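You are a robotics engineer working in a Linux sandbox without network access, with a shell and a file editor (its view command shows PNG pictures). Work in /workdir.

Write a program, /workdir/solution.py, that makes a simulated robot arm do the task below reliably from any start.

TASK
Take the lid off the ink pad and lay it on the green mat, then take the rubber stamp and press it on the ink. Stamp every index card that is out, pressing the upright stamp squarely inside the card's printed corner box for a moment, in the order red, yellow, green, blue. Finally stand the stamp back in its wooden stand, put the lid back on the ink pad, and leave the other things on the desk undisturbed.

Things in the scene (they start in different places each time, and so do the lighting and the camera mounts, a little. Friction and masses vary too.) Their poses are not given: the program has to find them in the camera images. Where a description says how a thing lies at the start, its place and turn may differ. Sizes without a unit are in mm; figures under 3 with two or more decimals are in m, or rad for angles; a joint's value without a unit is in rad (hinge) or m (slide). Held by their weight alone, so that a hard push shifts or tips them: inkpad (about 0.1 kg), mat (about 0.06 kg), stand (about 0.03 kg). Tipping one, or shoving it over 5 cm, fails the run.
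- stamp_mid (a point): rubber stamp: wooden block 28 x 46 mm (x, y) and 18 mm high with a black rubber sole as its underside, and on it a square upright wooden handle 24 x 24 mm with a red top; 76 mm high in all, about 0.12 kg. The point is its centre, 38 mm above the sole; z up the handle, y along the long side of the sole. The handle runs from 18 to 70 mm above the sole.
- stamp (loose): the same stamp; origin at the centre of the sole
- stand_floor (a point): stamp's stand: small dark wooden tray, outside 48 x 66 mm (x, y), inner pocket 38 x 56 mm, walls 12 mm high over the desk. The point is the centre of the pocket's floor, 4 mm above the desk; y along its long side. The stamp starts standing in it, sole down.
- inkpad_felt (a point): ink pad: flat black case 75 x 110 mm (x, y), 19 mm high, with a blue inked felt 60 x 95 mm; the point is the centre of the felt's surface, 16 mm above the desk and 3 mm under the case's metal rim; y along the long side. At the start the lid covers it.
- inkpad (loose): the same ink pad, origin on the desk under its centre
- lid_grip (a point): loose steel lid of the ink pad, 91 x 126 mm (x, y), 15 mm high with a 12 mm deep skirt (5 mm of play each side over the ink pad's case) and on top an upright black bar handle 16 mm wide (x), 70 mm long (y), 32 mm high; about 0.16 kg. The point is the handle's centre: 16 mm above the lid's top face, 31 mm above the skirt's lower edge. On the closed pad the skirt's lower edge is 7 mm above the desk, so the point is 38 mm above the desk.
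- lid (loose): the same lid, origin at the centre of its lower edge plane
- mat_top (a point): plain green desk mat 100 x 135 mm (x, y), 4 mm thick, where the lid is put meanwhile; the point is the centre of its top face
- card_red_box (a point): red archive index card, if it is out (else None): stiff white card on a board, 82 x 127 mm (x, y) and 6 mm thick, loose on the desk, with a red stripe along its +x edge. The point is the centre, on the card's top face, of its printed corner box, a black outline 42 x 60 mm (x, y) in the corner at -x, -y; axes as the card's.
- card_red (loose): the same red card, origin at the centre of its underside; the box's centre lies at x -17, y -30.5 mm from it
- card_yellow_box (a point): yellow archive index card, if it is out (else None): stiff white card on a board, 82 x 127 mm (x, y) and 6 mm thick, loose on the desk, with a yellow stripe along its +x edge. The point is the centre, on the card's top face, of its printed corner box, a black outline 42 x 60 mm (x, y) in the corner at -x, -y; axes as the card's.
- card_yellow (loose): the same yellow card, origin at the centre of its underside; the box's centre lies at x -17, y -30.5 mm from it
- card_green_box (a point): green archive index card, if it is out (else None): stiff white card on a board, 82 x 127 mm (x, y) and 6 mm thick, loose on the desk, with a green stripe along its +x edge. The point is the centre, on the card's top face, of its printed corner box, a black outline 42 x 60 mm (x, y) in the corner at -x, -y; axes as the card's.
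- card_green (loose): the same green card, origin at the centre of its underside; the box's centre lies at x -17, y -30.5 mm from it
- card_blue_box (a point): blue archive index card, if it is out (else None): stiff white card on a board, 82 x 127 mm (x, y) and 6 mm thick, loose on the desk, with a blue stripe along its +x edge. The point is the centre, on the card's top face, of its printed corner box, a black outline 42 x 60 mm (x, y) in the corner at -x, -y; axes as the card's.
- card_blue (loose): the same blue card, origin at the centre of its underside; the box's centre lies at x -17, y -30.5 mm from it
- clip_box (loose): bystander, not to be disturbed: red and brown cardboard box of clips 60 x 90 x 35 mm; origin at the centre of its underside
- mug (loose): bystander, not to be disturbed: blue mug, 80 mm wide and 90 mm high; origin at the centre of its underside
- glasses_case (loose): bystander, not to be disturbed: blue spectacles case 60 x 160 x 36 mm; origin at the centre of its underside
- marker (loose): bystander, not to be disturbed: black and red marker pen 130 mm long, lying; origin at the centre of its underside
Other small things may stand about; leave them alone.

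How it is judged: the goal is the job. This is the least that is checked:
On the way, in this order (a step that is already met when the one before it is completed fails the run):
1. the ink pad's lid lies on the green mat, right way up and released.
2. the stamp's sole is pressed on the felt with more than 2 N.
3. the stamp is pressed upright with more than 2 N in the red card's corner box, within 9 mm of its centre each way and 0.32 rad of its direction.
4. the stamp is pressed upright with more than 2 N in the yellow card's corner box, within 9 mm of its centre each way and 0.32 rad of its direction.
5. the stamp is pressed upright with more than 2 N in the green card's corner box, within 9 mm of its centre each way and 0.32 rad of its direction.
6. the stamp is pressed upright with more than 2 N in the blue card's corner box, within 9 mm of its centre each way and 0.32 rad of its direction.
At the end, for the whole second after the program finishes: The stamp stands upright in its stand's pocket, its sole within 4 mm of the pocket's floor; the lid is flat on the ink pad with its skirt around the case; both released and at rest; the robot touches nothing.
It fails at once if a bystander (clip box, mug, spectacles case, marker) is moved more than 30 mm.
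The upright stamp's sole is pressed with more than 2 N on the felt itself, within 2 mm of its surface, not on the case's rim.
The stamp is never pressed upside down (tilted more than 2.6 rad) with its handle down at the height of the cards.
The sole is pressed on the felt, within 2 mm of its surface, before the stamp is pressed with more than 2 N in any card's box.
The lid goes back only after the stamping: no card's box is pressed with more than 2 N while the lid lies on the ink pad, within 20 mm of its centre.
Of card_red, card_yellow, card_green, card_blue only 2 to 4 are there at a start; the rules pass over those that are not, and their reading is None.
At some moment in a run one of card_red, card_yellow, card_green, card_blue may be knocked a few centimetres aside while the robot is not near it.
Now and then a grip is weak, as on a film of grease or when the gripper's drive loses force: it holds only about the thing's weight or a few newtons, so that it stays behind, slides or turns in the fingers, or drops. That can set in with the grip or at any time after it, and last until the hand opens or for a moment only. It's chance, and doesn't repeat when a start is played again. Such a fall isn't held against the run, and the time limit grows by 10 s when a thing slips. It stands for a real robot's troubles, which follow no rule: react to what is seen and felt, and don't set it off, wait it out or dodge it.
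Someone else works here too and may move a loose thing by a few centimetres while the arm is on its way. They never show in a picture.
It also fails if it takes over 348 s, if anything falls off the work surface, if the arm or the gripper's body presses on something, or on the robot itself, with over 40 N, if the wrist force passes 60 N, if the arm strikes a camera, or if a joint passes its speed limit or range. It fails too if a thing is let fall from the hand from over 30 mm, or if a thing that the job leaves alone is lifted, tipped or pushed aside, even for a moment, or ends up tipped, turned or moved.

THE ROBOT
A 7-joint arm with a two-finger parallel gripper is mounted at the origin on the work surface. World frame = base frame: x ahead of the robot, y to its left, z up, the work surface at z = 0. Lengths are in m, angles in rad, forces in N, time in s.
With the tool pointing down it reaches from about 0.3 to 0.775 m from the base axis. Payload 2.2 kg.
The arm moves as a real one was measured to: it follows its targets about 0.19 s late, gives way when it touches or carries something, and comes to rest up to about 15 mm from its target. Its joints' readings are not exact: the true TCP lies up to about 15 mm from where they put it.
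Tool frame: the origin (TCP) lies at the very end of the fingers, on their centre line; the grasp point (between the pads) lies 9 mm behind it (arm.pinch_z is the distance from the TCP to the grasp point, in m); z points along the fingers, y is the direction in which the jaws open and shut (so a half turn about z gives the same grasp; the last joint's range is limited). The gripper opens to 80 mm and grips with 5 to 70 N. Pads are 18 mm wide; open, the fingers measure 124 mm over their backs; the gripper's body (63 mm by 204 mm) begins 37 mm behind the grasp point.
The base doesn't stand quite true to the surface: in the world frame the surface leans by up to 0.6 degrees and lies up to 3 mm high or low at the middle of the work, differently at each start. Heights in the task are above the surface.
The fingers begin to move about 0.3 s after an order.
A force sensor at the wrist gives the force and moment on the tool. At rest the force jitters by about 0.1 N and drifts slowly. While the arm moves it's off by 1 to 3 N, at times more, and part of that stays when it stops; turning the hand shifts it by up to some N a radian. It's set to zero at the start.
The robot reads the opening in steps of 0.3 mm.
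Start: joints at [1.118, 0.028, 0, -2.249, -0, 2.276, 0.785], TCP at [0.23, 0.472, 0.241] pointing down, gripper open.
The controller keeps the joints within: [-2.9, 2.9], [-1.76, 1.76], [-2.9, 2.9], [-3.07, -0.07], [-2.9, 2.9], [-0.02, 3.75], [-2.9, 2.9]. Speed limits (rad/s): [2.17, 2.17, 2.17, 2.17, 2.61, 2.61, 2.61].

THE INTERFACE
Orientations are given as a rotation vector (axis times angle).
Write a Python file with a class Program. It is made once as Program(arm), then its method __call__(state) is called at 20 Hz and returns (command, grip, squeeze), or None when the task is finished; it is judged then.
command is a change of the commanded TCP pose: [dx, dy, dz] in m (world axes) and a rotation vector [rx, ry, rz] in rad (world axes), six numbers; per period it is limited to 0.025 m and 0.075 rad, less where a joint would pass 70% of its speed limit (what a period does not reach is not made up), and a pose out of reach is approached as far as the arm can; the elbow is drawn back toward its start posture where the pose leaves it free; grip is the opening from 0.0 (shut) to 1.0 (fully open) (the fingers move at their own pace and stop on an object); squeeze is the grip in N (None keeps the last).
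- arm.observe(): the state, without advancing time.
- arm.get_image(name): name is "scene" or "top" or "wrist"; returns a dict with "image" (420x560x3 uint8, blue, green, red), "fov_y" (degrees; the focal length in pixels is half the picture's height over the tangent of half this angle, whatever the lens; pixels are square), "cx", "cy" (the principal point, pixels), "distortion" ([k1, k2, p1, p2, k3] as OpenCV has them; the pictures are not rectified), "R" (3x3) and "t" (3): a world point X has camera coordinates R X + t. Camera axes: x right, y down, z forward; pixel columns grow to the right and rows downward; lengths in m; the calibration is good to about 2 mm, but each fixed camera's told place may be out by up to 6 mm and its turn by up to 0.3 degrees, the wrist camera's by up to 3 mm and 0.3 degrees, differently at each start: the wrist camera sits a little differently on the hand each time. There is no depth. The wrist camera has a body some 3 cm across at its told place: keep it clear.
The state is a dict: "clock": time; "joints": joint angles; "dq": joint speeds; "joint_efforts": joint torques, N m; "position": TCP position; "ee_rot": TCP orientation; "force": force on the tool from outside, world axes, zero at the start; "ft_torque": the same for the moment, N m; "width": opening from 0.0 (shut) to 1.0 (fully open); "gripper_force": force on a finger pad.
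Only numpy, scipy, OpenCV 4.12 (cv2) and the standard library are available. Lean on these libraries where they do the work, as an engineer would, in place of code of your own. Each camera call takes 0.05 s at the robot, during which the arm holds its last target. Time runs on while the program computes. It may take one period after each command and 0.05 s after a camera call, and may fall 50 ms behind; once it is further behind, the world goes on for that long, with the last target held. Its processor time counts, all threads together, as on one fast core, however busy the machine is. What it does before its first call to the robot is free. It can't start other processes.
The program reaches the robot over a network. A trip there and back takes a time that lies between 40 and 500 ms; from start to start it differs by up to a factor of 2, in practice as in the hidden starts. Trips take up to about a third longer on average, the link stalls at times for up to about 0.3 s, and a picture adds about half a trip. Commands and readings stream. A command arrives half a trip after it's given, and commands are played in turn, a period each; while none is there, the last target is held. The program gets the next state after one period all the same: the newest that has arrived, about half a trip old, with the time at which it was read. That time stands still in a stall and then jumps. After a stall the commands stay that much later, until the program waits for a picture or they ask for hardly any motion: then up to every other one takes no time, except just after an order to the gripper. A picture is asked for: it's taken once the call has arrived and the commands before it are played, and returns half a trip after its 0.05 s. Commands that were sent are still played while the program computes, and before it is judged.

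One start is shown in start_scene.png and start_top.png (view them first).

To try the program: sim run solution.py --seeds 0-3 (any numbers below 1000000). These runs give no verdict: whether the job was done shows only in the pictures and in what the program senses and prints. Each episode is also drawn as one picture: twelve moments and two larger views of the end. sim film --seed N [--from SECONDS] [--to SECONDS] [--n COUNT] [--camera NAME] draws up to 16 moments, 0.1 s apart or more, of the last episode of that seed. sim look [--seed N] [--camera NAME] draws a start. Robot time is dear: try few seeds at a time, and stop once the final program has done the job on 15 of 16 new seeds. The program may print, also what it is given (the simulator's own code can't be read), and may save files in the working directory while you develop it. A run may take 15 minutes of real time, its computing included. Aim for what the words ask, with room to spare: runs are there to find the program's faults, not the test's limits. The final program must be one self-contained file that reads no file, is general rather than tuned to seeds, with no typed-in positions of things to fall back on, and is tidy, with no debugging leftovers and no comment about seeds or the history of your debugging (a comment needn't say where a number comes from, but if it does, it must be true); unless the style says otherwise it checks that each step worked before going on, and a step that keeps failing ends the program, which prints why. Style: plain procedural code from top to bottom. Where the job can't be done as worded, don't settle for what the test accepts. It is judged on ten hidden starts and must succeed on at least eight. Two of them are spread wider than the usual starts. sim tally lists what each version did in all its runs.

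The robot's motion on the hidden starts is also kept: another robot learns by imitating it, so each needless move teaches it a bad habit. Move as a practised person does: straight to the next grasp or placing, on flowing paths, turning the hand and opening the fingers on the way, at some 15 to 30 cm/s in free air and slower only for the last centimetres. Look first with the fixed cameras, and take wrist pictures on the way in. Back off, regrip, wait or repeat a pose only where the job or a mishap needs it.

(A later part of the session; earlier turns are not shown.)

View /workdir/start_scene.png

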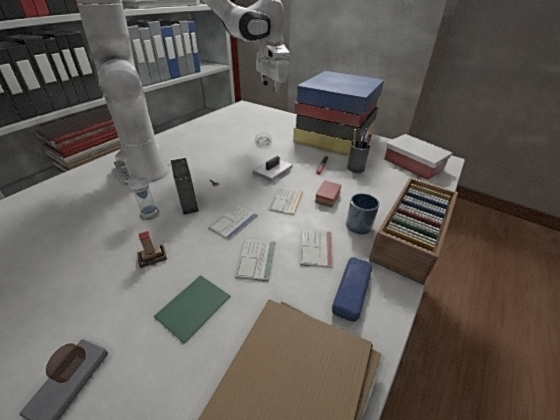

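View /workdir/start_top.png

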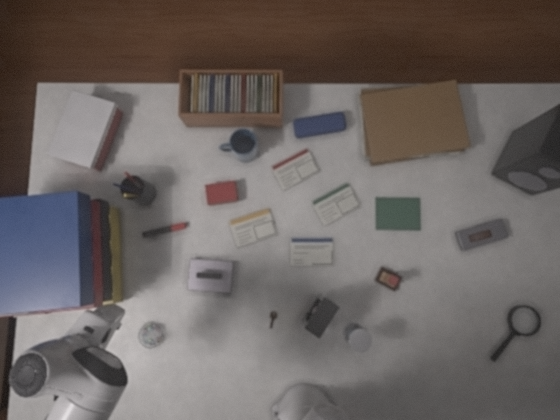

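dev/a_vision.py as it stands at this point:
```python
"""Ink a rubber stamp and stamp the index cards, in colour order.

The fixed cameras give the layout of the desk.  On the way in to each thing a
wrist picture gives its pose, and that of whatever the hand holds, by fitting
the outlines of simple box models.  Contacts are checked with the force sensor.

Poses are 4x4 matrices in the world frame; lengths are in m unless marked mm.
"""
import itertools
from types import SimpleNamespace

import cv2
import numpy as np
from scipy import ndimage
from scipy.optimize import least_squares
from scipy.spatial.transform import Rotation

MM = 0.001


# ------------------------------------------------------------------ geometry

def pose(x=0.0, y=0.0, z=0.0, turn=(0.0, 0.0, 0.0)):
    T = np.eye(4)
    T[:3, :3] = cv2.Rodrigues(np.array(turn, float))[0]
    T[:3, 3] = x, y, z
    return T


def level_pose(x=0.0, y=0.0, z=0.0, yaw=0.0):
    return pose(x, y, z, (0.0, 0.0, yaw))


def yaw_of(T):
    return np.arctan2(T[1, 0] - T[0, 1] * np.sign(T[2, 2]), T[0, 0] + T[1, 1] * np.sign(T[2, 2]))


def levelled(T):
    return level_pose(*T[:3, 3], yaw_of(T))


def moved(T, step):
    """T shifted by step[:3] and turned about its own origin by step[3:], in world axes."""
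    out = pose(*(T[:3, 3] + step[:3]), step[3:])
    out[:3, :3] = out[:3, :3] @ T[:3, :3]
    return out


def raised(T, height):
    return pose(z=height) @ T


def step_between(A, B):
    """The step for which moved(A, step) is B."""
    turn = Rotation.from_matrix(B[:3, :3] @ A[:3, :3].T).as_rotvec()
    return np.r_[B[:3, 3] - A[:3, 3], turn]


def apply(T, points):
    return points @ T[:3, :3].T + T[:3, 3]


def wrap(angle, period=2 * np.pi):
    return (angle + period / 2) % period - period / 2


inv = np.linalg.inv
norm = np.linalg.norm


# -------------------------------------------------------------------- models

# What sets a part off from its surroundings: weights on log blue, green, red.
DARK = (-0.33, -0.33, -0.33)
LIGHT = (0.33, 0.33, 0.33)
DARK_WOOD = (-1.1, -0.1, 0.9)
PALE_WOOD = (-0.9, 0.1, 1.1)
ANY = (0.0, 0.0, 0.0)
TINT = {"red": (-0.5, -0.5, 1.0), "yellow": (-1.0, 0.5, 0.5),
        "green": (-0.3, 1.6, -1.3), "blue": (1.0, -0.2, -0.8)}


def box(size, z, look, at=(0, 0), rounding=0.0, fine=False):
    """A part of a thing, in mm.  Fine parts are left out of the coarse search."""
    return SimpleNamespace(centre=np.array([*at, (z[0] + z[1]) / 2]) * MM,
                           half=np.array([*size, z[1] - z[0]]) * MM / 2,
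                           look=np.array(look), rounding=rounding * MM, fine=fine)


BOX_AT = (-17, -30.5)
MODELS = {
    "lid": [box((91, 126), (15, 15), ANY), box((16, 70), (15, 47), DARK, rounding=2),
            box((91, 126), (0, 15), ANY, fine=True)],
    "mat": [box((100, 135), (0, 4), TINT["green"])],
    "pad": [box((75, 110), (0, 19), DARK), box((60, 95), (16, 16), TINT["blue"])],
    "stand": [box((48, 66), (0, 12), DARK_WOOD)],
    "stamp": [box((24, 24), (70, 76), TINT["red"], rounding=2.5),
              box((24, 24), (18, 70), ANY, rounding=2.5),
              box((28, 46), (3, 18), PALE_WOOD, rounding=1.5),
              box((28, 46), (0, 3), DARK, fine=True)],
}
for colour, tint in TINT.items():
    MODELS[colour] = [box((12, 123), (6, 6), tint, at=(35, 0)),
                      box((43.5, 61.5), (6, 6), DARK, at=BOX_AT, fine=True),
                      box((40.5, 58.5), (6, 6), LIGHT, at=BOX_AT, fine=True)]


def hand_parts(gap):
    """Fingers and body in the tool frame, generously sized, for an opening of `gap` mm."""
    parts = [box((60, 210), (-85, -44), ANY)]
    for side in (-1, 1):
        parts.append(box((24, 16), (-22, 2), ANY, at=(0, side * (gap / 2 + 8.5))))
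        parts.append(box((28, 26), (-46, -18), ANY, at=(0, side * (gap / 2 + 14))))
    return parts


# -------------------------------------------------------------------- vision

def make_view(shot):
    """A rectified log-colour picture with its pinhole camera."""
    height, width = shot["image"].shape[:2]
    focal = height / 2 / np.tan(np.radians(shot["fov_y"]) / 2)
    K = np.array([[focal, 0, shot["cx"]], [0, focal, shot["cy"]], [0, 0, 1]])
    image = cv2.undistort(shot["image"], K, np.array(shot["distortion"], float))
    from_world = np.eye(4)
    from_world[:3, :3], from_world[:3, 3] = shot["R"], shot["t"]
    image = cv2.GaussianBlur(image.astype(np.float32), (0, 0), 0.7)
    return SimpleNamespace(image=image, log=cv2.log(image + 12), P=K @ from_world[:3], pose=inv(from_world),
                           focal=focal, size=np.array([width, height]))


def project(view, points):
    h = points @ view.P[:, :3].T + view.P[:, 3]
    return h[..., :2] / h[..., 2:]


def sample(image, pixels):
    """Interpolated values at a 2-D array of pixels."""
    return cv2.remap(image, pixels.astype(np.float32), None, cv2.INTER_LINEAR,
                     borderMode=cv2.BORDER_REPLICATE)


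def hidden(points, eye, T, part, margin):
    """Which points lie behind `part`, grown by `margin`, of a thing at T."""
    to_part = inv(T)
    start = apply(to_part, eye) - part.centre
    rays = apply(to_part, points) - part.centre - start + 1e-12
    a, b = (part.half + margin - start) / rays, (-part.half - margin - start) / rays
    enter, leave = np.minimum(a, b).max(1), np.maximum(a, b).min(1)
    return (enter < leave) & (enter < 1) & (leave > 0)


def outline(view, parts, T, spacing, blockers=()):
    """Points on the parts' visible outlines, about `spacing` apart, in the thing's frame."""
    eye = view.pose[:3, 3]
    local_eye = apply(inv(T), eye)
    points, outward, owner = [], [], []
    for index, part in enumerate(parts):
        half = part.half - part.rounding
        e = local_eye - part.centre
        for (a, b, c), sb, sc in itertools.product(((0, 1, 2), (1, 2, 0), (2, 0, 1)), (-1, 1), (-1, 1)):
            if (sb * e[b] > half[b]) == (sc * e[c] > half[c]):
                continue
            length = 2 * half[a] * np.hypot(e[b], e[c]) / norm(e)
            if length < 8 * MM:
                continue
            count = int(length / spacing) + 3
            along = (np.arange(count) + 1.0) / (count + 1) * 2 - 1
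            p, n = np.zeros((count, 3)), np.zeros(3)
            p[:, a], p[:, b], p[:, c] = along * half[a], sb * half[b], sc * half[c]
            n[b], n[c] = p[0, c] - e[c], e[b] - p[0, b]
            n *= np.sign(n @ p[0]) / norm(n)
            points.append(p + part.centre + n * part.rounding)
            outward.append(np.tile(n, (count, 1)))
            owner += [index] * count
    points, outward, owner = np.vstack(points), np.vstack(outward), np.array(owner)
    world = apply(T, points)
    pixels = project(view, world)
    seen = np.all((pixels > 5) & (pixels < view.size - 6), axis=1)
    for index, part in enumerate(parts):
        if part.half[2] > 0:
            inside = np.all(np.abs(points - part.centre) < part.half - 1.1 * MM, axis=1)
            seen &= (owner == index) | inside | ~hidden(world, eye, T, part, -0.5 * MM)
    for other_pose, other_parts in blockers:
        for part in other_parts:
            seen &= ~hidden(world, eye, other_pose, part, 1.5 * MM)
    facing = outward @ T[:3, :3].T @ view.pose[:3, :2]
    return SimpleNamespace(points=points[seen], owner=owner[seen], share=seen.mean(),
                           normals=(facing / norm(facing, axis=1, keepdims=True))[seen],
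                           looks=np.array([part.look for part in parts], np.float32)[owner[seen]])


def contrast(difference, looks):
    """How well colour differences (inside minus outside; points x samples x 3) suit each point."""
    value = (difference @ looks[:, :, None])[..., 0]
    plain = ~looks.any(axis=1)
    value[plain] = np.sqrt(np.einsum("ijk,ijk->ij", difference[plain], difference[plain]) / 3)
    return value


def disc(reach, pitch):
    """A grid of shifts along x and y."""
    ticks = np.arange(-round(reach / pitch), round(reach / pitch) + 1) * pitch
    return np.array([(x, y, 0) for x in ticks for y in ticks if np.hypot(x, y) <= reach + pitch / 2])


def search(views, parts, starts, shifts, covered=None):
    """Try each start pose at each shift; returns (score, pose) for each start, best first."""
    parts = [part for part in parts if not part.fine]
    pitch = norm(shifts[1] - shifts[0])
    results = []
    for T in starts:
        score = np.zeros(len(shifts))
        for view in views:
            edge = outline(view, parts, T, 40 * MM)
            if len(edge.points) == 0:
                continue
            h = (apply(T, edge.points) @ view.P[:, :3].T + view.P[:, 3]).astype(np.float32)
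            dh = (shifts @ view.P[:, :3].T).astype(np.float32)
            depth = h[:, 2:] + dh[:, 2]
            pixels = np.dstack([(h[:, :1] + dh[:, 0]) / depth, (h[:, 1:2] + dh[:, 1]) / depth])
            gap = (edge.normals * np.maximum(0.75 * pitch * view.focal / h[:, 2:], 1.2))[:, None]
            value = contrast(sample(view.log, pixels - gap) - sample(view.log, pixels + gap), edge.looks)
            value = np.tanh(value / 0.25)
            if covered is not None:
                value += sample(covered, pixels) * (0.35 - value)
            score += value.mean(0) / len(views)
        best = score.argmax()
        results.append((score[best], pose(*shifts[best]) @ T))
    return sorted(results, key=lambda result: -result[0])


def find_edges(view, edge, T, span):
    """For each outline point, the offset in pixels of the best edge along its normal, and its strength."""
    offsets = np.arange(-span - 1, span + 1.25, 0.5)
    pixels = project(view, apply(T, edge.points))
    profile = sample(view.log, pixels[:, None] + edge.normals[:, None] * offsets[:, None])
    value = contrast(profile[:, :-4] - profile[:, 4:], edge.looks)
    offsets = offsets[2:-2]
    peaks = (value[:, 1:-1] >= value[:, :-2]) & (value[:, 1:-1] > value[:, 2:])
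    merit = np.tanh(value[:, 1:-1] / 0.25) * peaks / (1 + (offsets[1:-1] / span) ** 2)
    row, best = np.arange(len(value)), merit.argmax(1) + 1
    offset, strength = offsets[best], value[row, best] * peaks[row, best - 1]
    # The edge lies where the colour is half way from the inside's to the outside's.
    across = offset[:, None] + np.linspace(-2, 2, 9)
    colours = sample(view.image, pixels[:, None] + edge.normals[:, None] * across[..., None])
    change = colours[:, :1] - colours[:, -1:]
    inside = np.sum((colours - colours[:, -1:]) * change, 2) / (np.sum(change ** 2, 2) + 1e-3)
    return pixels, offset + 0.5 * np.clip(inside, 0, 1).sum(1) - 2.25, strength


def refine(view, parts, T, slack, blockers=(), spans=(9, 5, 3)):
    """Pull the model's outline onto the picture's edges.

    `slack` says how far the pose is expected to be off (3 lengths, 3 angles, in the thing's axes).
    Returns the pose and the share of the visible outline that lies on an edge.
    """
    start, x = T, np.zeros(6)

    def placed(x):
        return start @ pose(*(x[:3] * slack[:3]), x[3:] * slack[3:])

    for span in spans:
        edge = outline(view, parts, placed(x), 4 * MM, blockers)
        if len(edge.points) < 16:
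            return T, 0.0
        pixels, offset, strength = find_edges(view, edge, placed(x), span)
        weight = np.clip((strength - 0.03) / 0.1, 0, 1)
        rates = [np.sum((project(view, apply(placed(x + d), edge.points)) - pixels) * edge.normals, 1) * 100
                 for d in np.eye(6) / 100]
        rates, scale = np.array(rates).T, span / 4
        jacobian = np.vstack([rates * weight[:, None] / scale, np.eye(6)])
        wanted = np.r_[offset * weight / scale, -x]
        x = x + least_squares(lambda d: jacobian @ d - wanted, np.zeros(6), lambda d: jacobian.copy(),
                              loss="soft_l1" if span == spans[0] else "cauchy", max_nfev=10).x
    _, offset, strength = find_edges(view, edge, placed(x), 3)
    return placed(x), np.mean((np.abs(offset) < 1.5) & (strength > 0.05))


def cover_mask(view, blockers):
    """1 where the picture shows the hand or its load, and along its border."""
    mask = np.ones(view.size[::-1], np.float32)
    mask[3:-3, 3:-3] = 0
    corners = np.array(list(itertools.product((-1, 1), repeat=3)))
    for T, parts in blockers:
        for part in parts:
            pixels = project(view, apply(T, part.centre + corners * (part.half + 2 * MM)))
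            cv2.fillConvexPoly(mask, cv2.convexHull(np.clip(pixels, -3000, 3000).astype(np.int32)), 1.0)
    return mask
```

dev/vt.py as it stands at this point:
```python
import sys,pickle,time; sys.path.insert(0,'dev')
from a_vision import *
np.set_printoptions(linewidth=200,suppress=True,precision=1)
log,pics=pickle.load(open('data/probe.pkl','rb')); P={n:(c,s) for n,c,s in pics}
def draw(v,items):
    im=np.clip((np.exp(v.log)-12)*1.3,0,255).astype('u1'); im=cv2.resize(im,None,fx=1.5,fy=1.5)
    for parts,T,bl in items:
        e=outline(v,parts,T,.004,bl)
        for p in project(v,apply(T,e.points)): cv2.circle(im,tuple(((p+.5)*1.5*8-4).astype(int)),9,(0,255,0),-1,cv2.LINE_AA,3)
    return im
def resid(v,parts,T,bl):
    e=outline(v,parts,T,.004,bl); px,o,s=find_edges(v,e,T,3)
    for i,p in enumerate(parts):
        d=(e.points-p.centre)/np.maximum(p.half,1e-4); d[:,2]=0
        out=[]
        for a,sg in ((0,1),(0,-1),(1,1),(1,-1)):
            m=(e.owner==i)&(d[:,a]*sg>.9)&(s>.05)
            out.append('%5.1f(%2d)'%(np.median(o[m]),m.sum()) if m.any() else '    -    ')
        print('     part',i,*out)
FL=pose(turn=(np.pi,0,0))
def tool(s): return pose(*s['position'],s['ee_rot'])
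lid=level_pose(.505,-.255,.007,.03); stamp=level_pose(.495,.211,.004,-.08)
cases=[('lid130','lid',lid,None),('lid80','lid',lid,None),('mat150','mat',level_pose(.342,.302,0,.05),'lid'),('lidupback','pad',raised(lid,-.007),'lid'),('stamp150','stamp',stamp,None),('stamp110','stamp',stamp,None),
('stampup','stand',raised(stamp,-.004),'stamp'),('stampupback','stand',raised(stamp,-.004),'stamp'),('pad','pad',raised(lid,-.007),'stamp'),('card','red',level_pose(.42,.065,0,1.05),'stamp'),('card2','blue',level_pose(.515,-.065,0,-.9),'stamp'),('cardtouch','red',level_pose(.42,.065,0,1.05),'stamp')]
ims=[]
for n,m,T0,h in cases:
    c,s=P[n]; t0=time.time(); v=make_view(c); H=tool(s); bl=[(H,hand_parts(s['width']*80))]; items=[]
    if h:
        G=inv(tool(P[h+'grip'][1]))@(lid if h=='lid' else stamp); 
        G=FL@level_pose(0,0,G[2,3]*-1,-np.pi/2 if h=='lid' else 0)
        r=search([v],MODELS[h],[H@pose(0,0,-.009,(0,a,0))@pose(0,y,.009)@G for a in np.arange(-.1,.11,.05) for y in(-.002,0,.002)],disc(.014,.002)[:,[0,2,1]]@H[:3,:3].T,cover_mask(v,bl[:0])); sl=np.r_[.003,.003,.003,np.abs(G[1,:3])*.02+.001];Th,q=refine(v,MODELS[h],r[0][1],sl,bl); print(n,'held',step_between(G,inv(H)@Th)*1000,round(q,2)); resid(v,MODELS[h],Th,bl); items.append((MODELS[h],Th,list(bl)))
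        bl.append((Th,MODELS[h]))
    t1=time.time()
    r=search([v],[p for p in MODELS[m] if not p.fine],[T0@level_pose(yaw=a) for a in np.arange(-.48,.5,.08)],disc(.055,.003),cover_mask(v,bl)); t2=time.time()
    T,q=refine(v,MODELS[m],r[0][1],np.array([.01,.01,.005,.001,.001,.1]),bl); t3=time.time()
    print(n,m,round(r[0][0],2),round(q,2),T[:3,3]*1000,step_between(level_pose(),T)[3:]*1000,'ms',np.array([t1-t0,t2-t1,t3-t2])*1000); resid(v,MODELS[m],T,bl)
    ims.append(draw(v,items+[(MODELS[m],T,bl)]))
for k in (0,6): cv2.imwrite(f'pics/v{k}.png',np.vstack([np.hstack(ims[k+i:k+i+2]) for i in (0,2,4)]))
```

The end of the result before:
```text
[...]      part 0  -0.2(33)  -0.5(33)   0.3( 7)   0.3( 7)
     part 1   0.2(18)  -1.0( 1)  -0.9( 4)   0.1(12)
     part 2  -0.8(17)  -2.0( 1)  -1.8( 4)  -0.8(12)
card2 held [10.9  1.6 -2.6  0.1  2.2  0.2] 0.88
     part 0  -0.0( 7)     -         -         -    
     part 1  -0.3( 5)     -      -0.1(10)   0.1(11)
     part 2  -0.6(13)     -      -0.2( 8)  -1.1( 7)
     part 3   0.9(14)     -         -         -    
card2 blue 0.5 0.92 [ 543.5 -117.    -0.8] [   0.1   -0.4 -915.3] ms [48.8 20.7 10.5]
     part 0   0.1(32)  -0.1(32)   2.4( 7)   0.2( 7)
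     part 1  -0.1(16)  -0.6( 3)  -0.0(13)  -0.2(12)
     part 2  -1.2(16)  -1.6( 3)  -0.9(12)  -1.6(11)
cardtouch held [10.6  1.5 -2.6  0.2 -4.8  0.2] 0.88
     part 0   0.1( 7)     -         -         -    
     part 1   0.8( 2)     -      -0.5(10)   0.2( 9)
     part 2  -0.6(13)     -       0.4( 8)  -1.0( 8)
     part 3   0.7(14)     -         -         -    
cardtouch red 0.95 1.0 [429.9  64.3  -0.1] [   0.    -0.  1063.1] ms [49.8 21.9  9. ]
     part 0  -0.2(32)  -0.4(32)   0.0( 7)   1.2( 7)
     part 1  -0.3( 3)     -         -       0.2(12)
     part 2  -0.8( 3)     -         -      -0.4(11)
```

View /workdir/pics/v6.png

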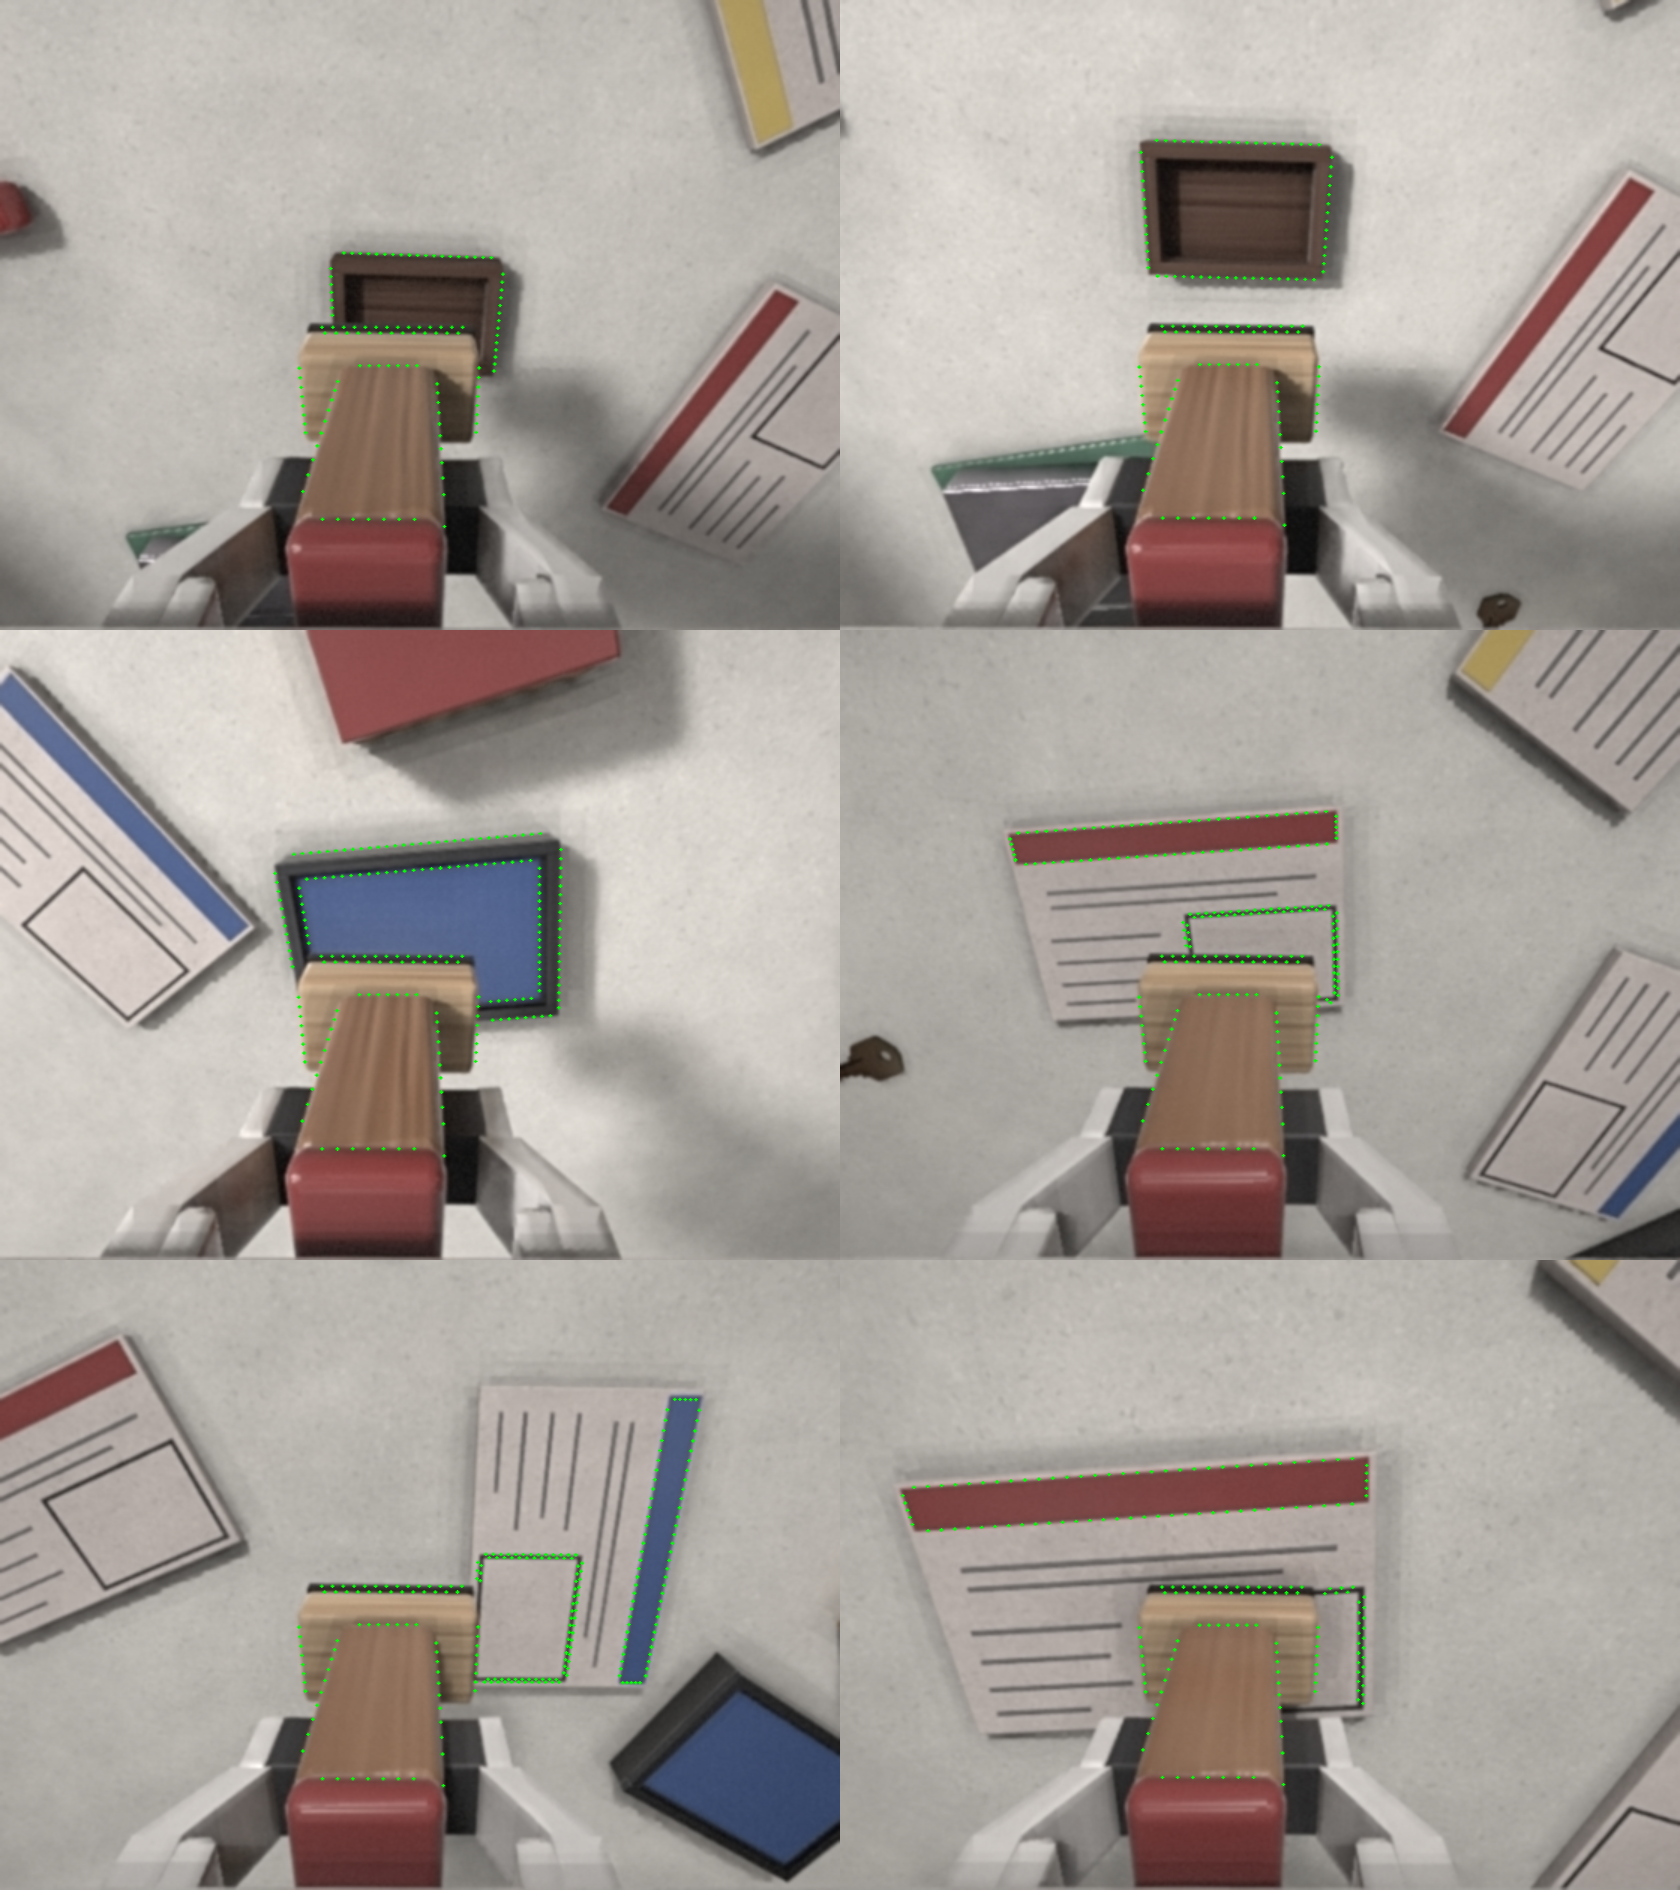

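```bash
cd /workdir; python3 - <<'E'
s=open('dev/a_vision.py').read()
def rep(a,b):
    global s
    assert a in s,a
    s=s.replace(a,b)
a=s.index('        rates, scale = ');b=s.index('    _, offset, strength = find_edges(view, edge, placed(x), 3)')
s=s[:a]+'''        rates, step = np.array(rates).T, np.zeros(6)
        for scale in (span, span / 2, span / 3, span / 4):
            trust = weight / np.hypot(1, (rates @ step - offset) / scale) / 1.5
            step = np.linalg.lstsq(np.vstack([rates * trust[:, None], np.eye(6)]),
                                   np.r_[offset * trust, -x], rcond=None)[0]
        x = x + step
'''+s[b:]
rep('from scipy.optimize import least_squares\n','')
rep('(40.5, 58.5)','(39.7, 57.7)');rep('box((12, 123)','box((11.7, 123.5)');rep('box((60, 95)','box((61, 96)')
rep('(3, 18), PALE','(4, 18), PALE');rep('(0, 3), DARK','(0, 4), DARK')
open('dev/a_vision.py','w').write(s)
s=open('dev/vt.py').read()
rep('np.abs(G[1,:3])*.02+.001','np.abs(G[1,:3])*.02+[.003,.003,.02]')
rep("('stamp150','stamp',stamp,None),('stamp110','stamp',stamp,None),","('lid35','lid',lid,None),('lidonmat','lid',level_pose(.342,.302,.004,0),None),")
open('dev/vt.py','w').write(s)
E
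OMP_NUM_THREADS=1 python3 dev/vt.py | head -34
```

View /workdir/pics/v0.png

```text
lid130 lid 0.57 0.69 [ 508.8 -260.8    8.3] [-0.2  0.1 90. ] ms [ 8.6 40.2 12.7]
     part 0  -0.1(33)   0.1(31)   0.4(19)   0.3(25)
     part 1  -2.2(23)  -1.6(21)  -0.9( 8)  -1.7( 7)
     part 2  -0.1(34)   0.2(32)   0.7(27)   0.3(25)
lid80 lid 0.59 0.75 [ 509.1 -259.5    7.6] [-0.3  0.1 92.7] ms [ 6.  39.3  8.7]
     part 0  -0.1(32)   0.3(28)  -0.0(23)   0.4( 7)
     part 1   1.0(20)  -2.1(19)   0.0( 7)  -2.2( 4)
     part 2   0.0(32)   0.3(28)   0.7(27)   0.4( 7)
mat150 held [ -2.9   1.6  -0.3   1.7 -57.2 -42.7] 0.69
     part 0   0.0(18)  -0.1(16)   0.7(25)     -    
     part 1   0.3( 5)  -1.2( 7)   1.8( 3)     -    
     part 2   0.0(17)  -0.1(16)   1.2( 3)     -    
mat150 mat 0.48 1.0 [351.5 303.2   3.6] [  0.    0.  101.8] ms [36.4 22.7  4.8]
     part 0   0.2( 8)   0.1( 7)   0.0(29)     -    
lidupback held [ -3.5   1.7   0.3   0.5  12.9 -35.5] 0.65
     part 0   0.1(14)  -0.0(16)   0.4(26)     -    
     part 1  -0.2( 5)  -2.1(11)  -1.1(11)     -    
     part 2  -0.5(15)   0.0(17)  -0.7(20)     -    
lidupback pad 0.6 0.98 [ 507.3 -261.3   -0.3] [-0.  -0.  77.3] ms [27.8 36.2  6.1]
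     part 0  -0.3(15)  -0.0(12)  -0.2(23)     -    
     part 1   1.0(12)   0.1(11)   0.3(20)     -    
lid35 lid 0.57 0.54 [ 508.7 -251.3    6.7] [-0.1  0.1 93.5] ms [ 5.  38.1  7. ]
     part 0  -0.0(14)   0.1(18)   0.1(20)     -    
     part 1   1.7(14)  -1.6( 3)  -1.9( 7)     -    
     part 2  -0.1(15)   0.2(23)  -1.4(11)     -    
lidonmat lid 0.7 0.78 [348.  296.5   6.6] [-0.2 -0.1 -5.5] ms [ 4.  37.3  7.8]
     part 0  -0.1(33)  -0.2(32)   0.9(27)   0.2(26)
     part 1  -2.5(19)  -0.1(22)   0.0(10)  -1.7(10)
     part 2  -0.1(34)  -0.2(33)  -2.2(27)   0.2(26)
stampup held [11.2  1.6 -3.3  0.2 -1.6 13.2] 0.85
     part 0  -0.0( 7)     -         -         -    
     part 1  -1.2( 5)     -       0.2(10)  -0.0(11)
     part 2   0.3(13)     -      -0.7( 8)  -2.2( 2)
     part 3  -0.6(14)     -         -         -
```

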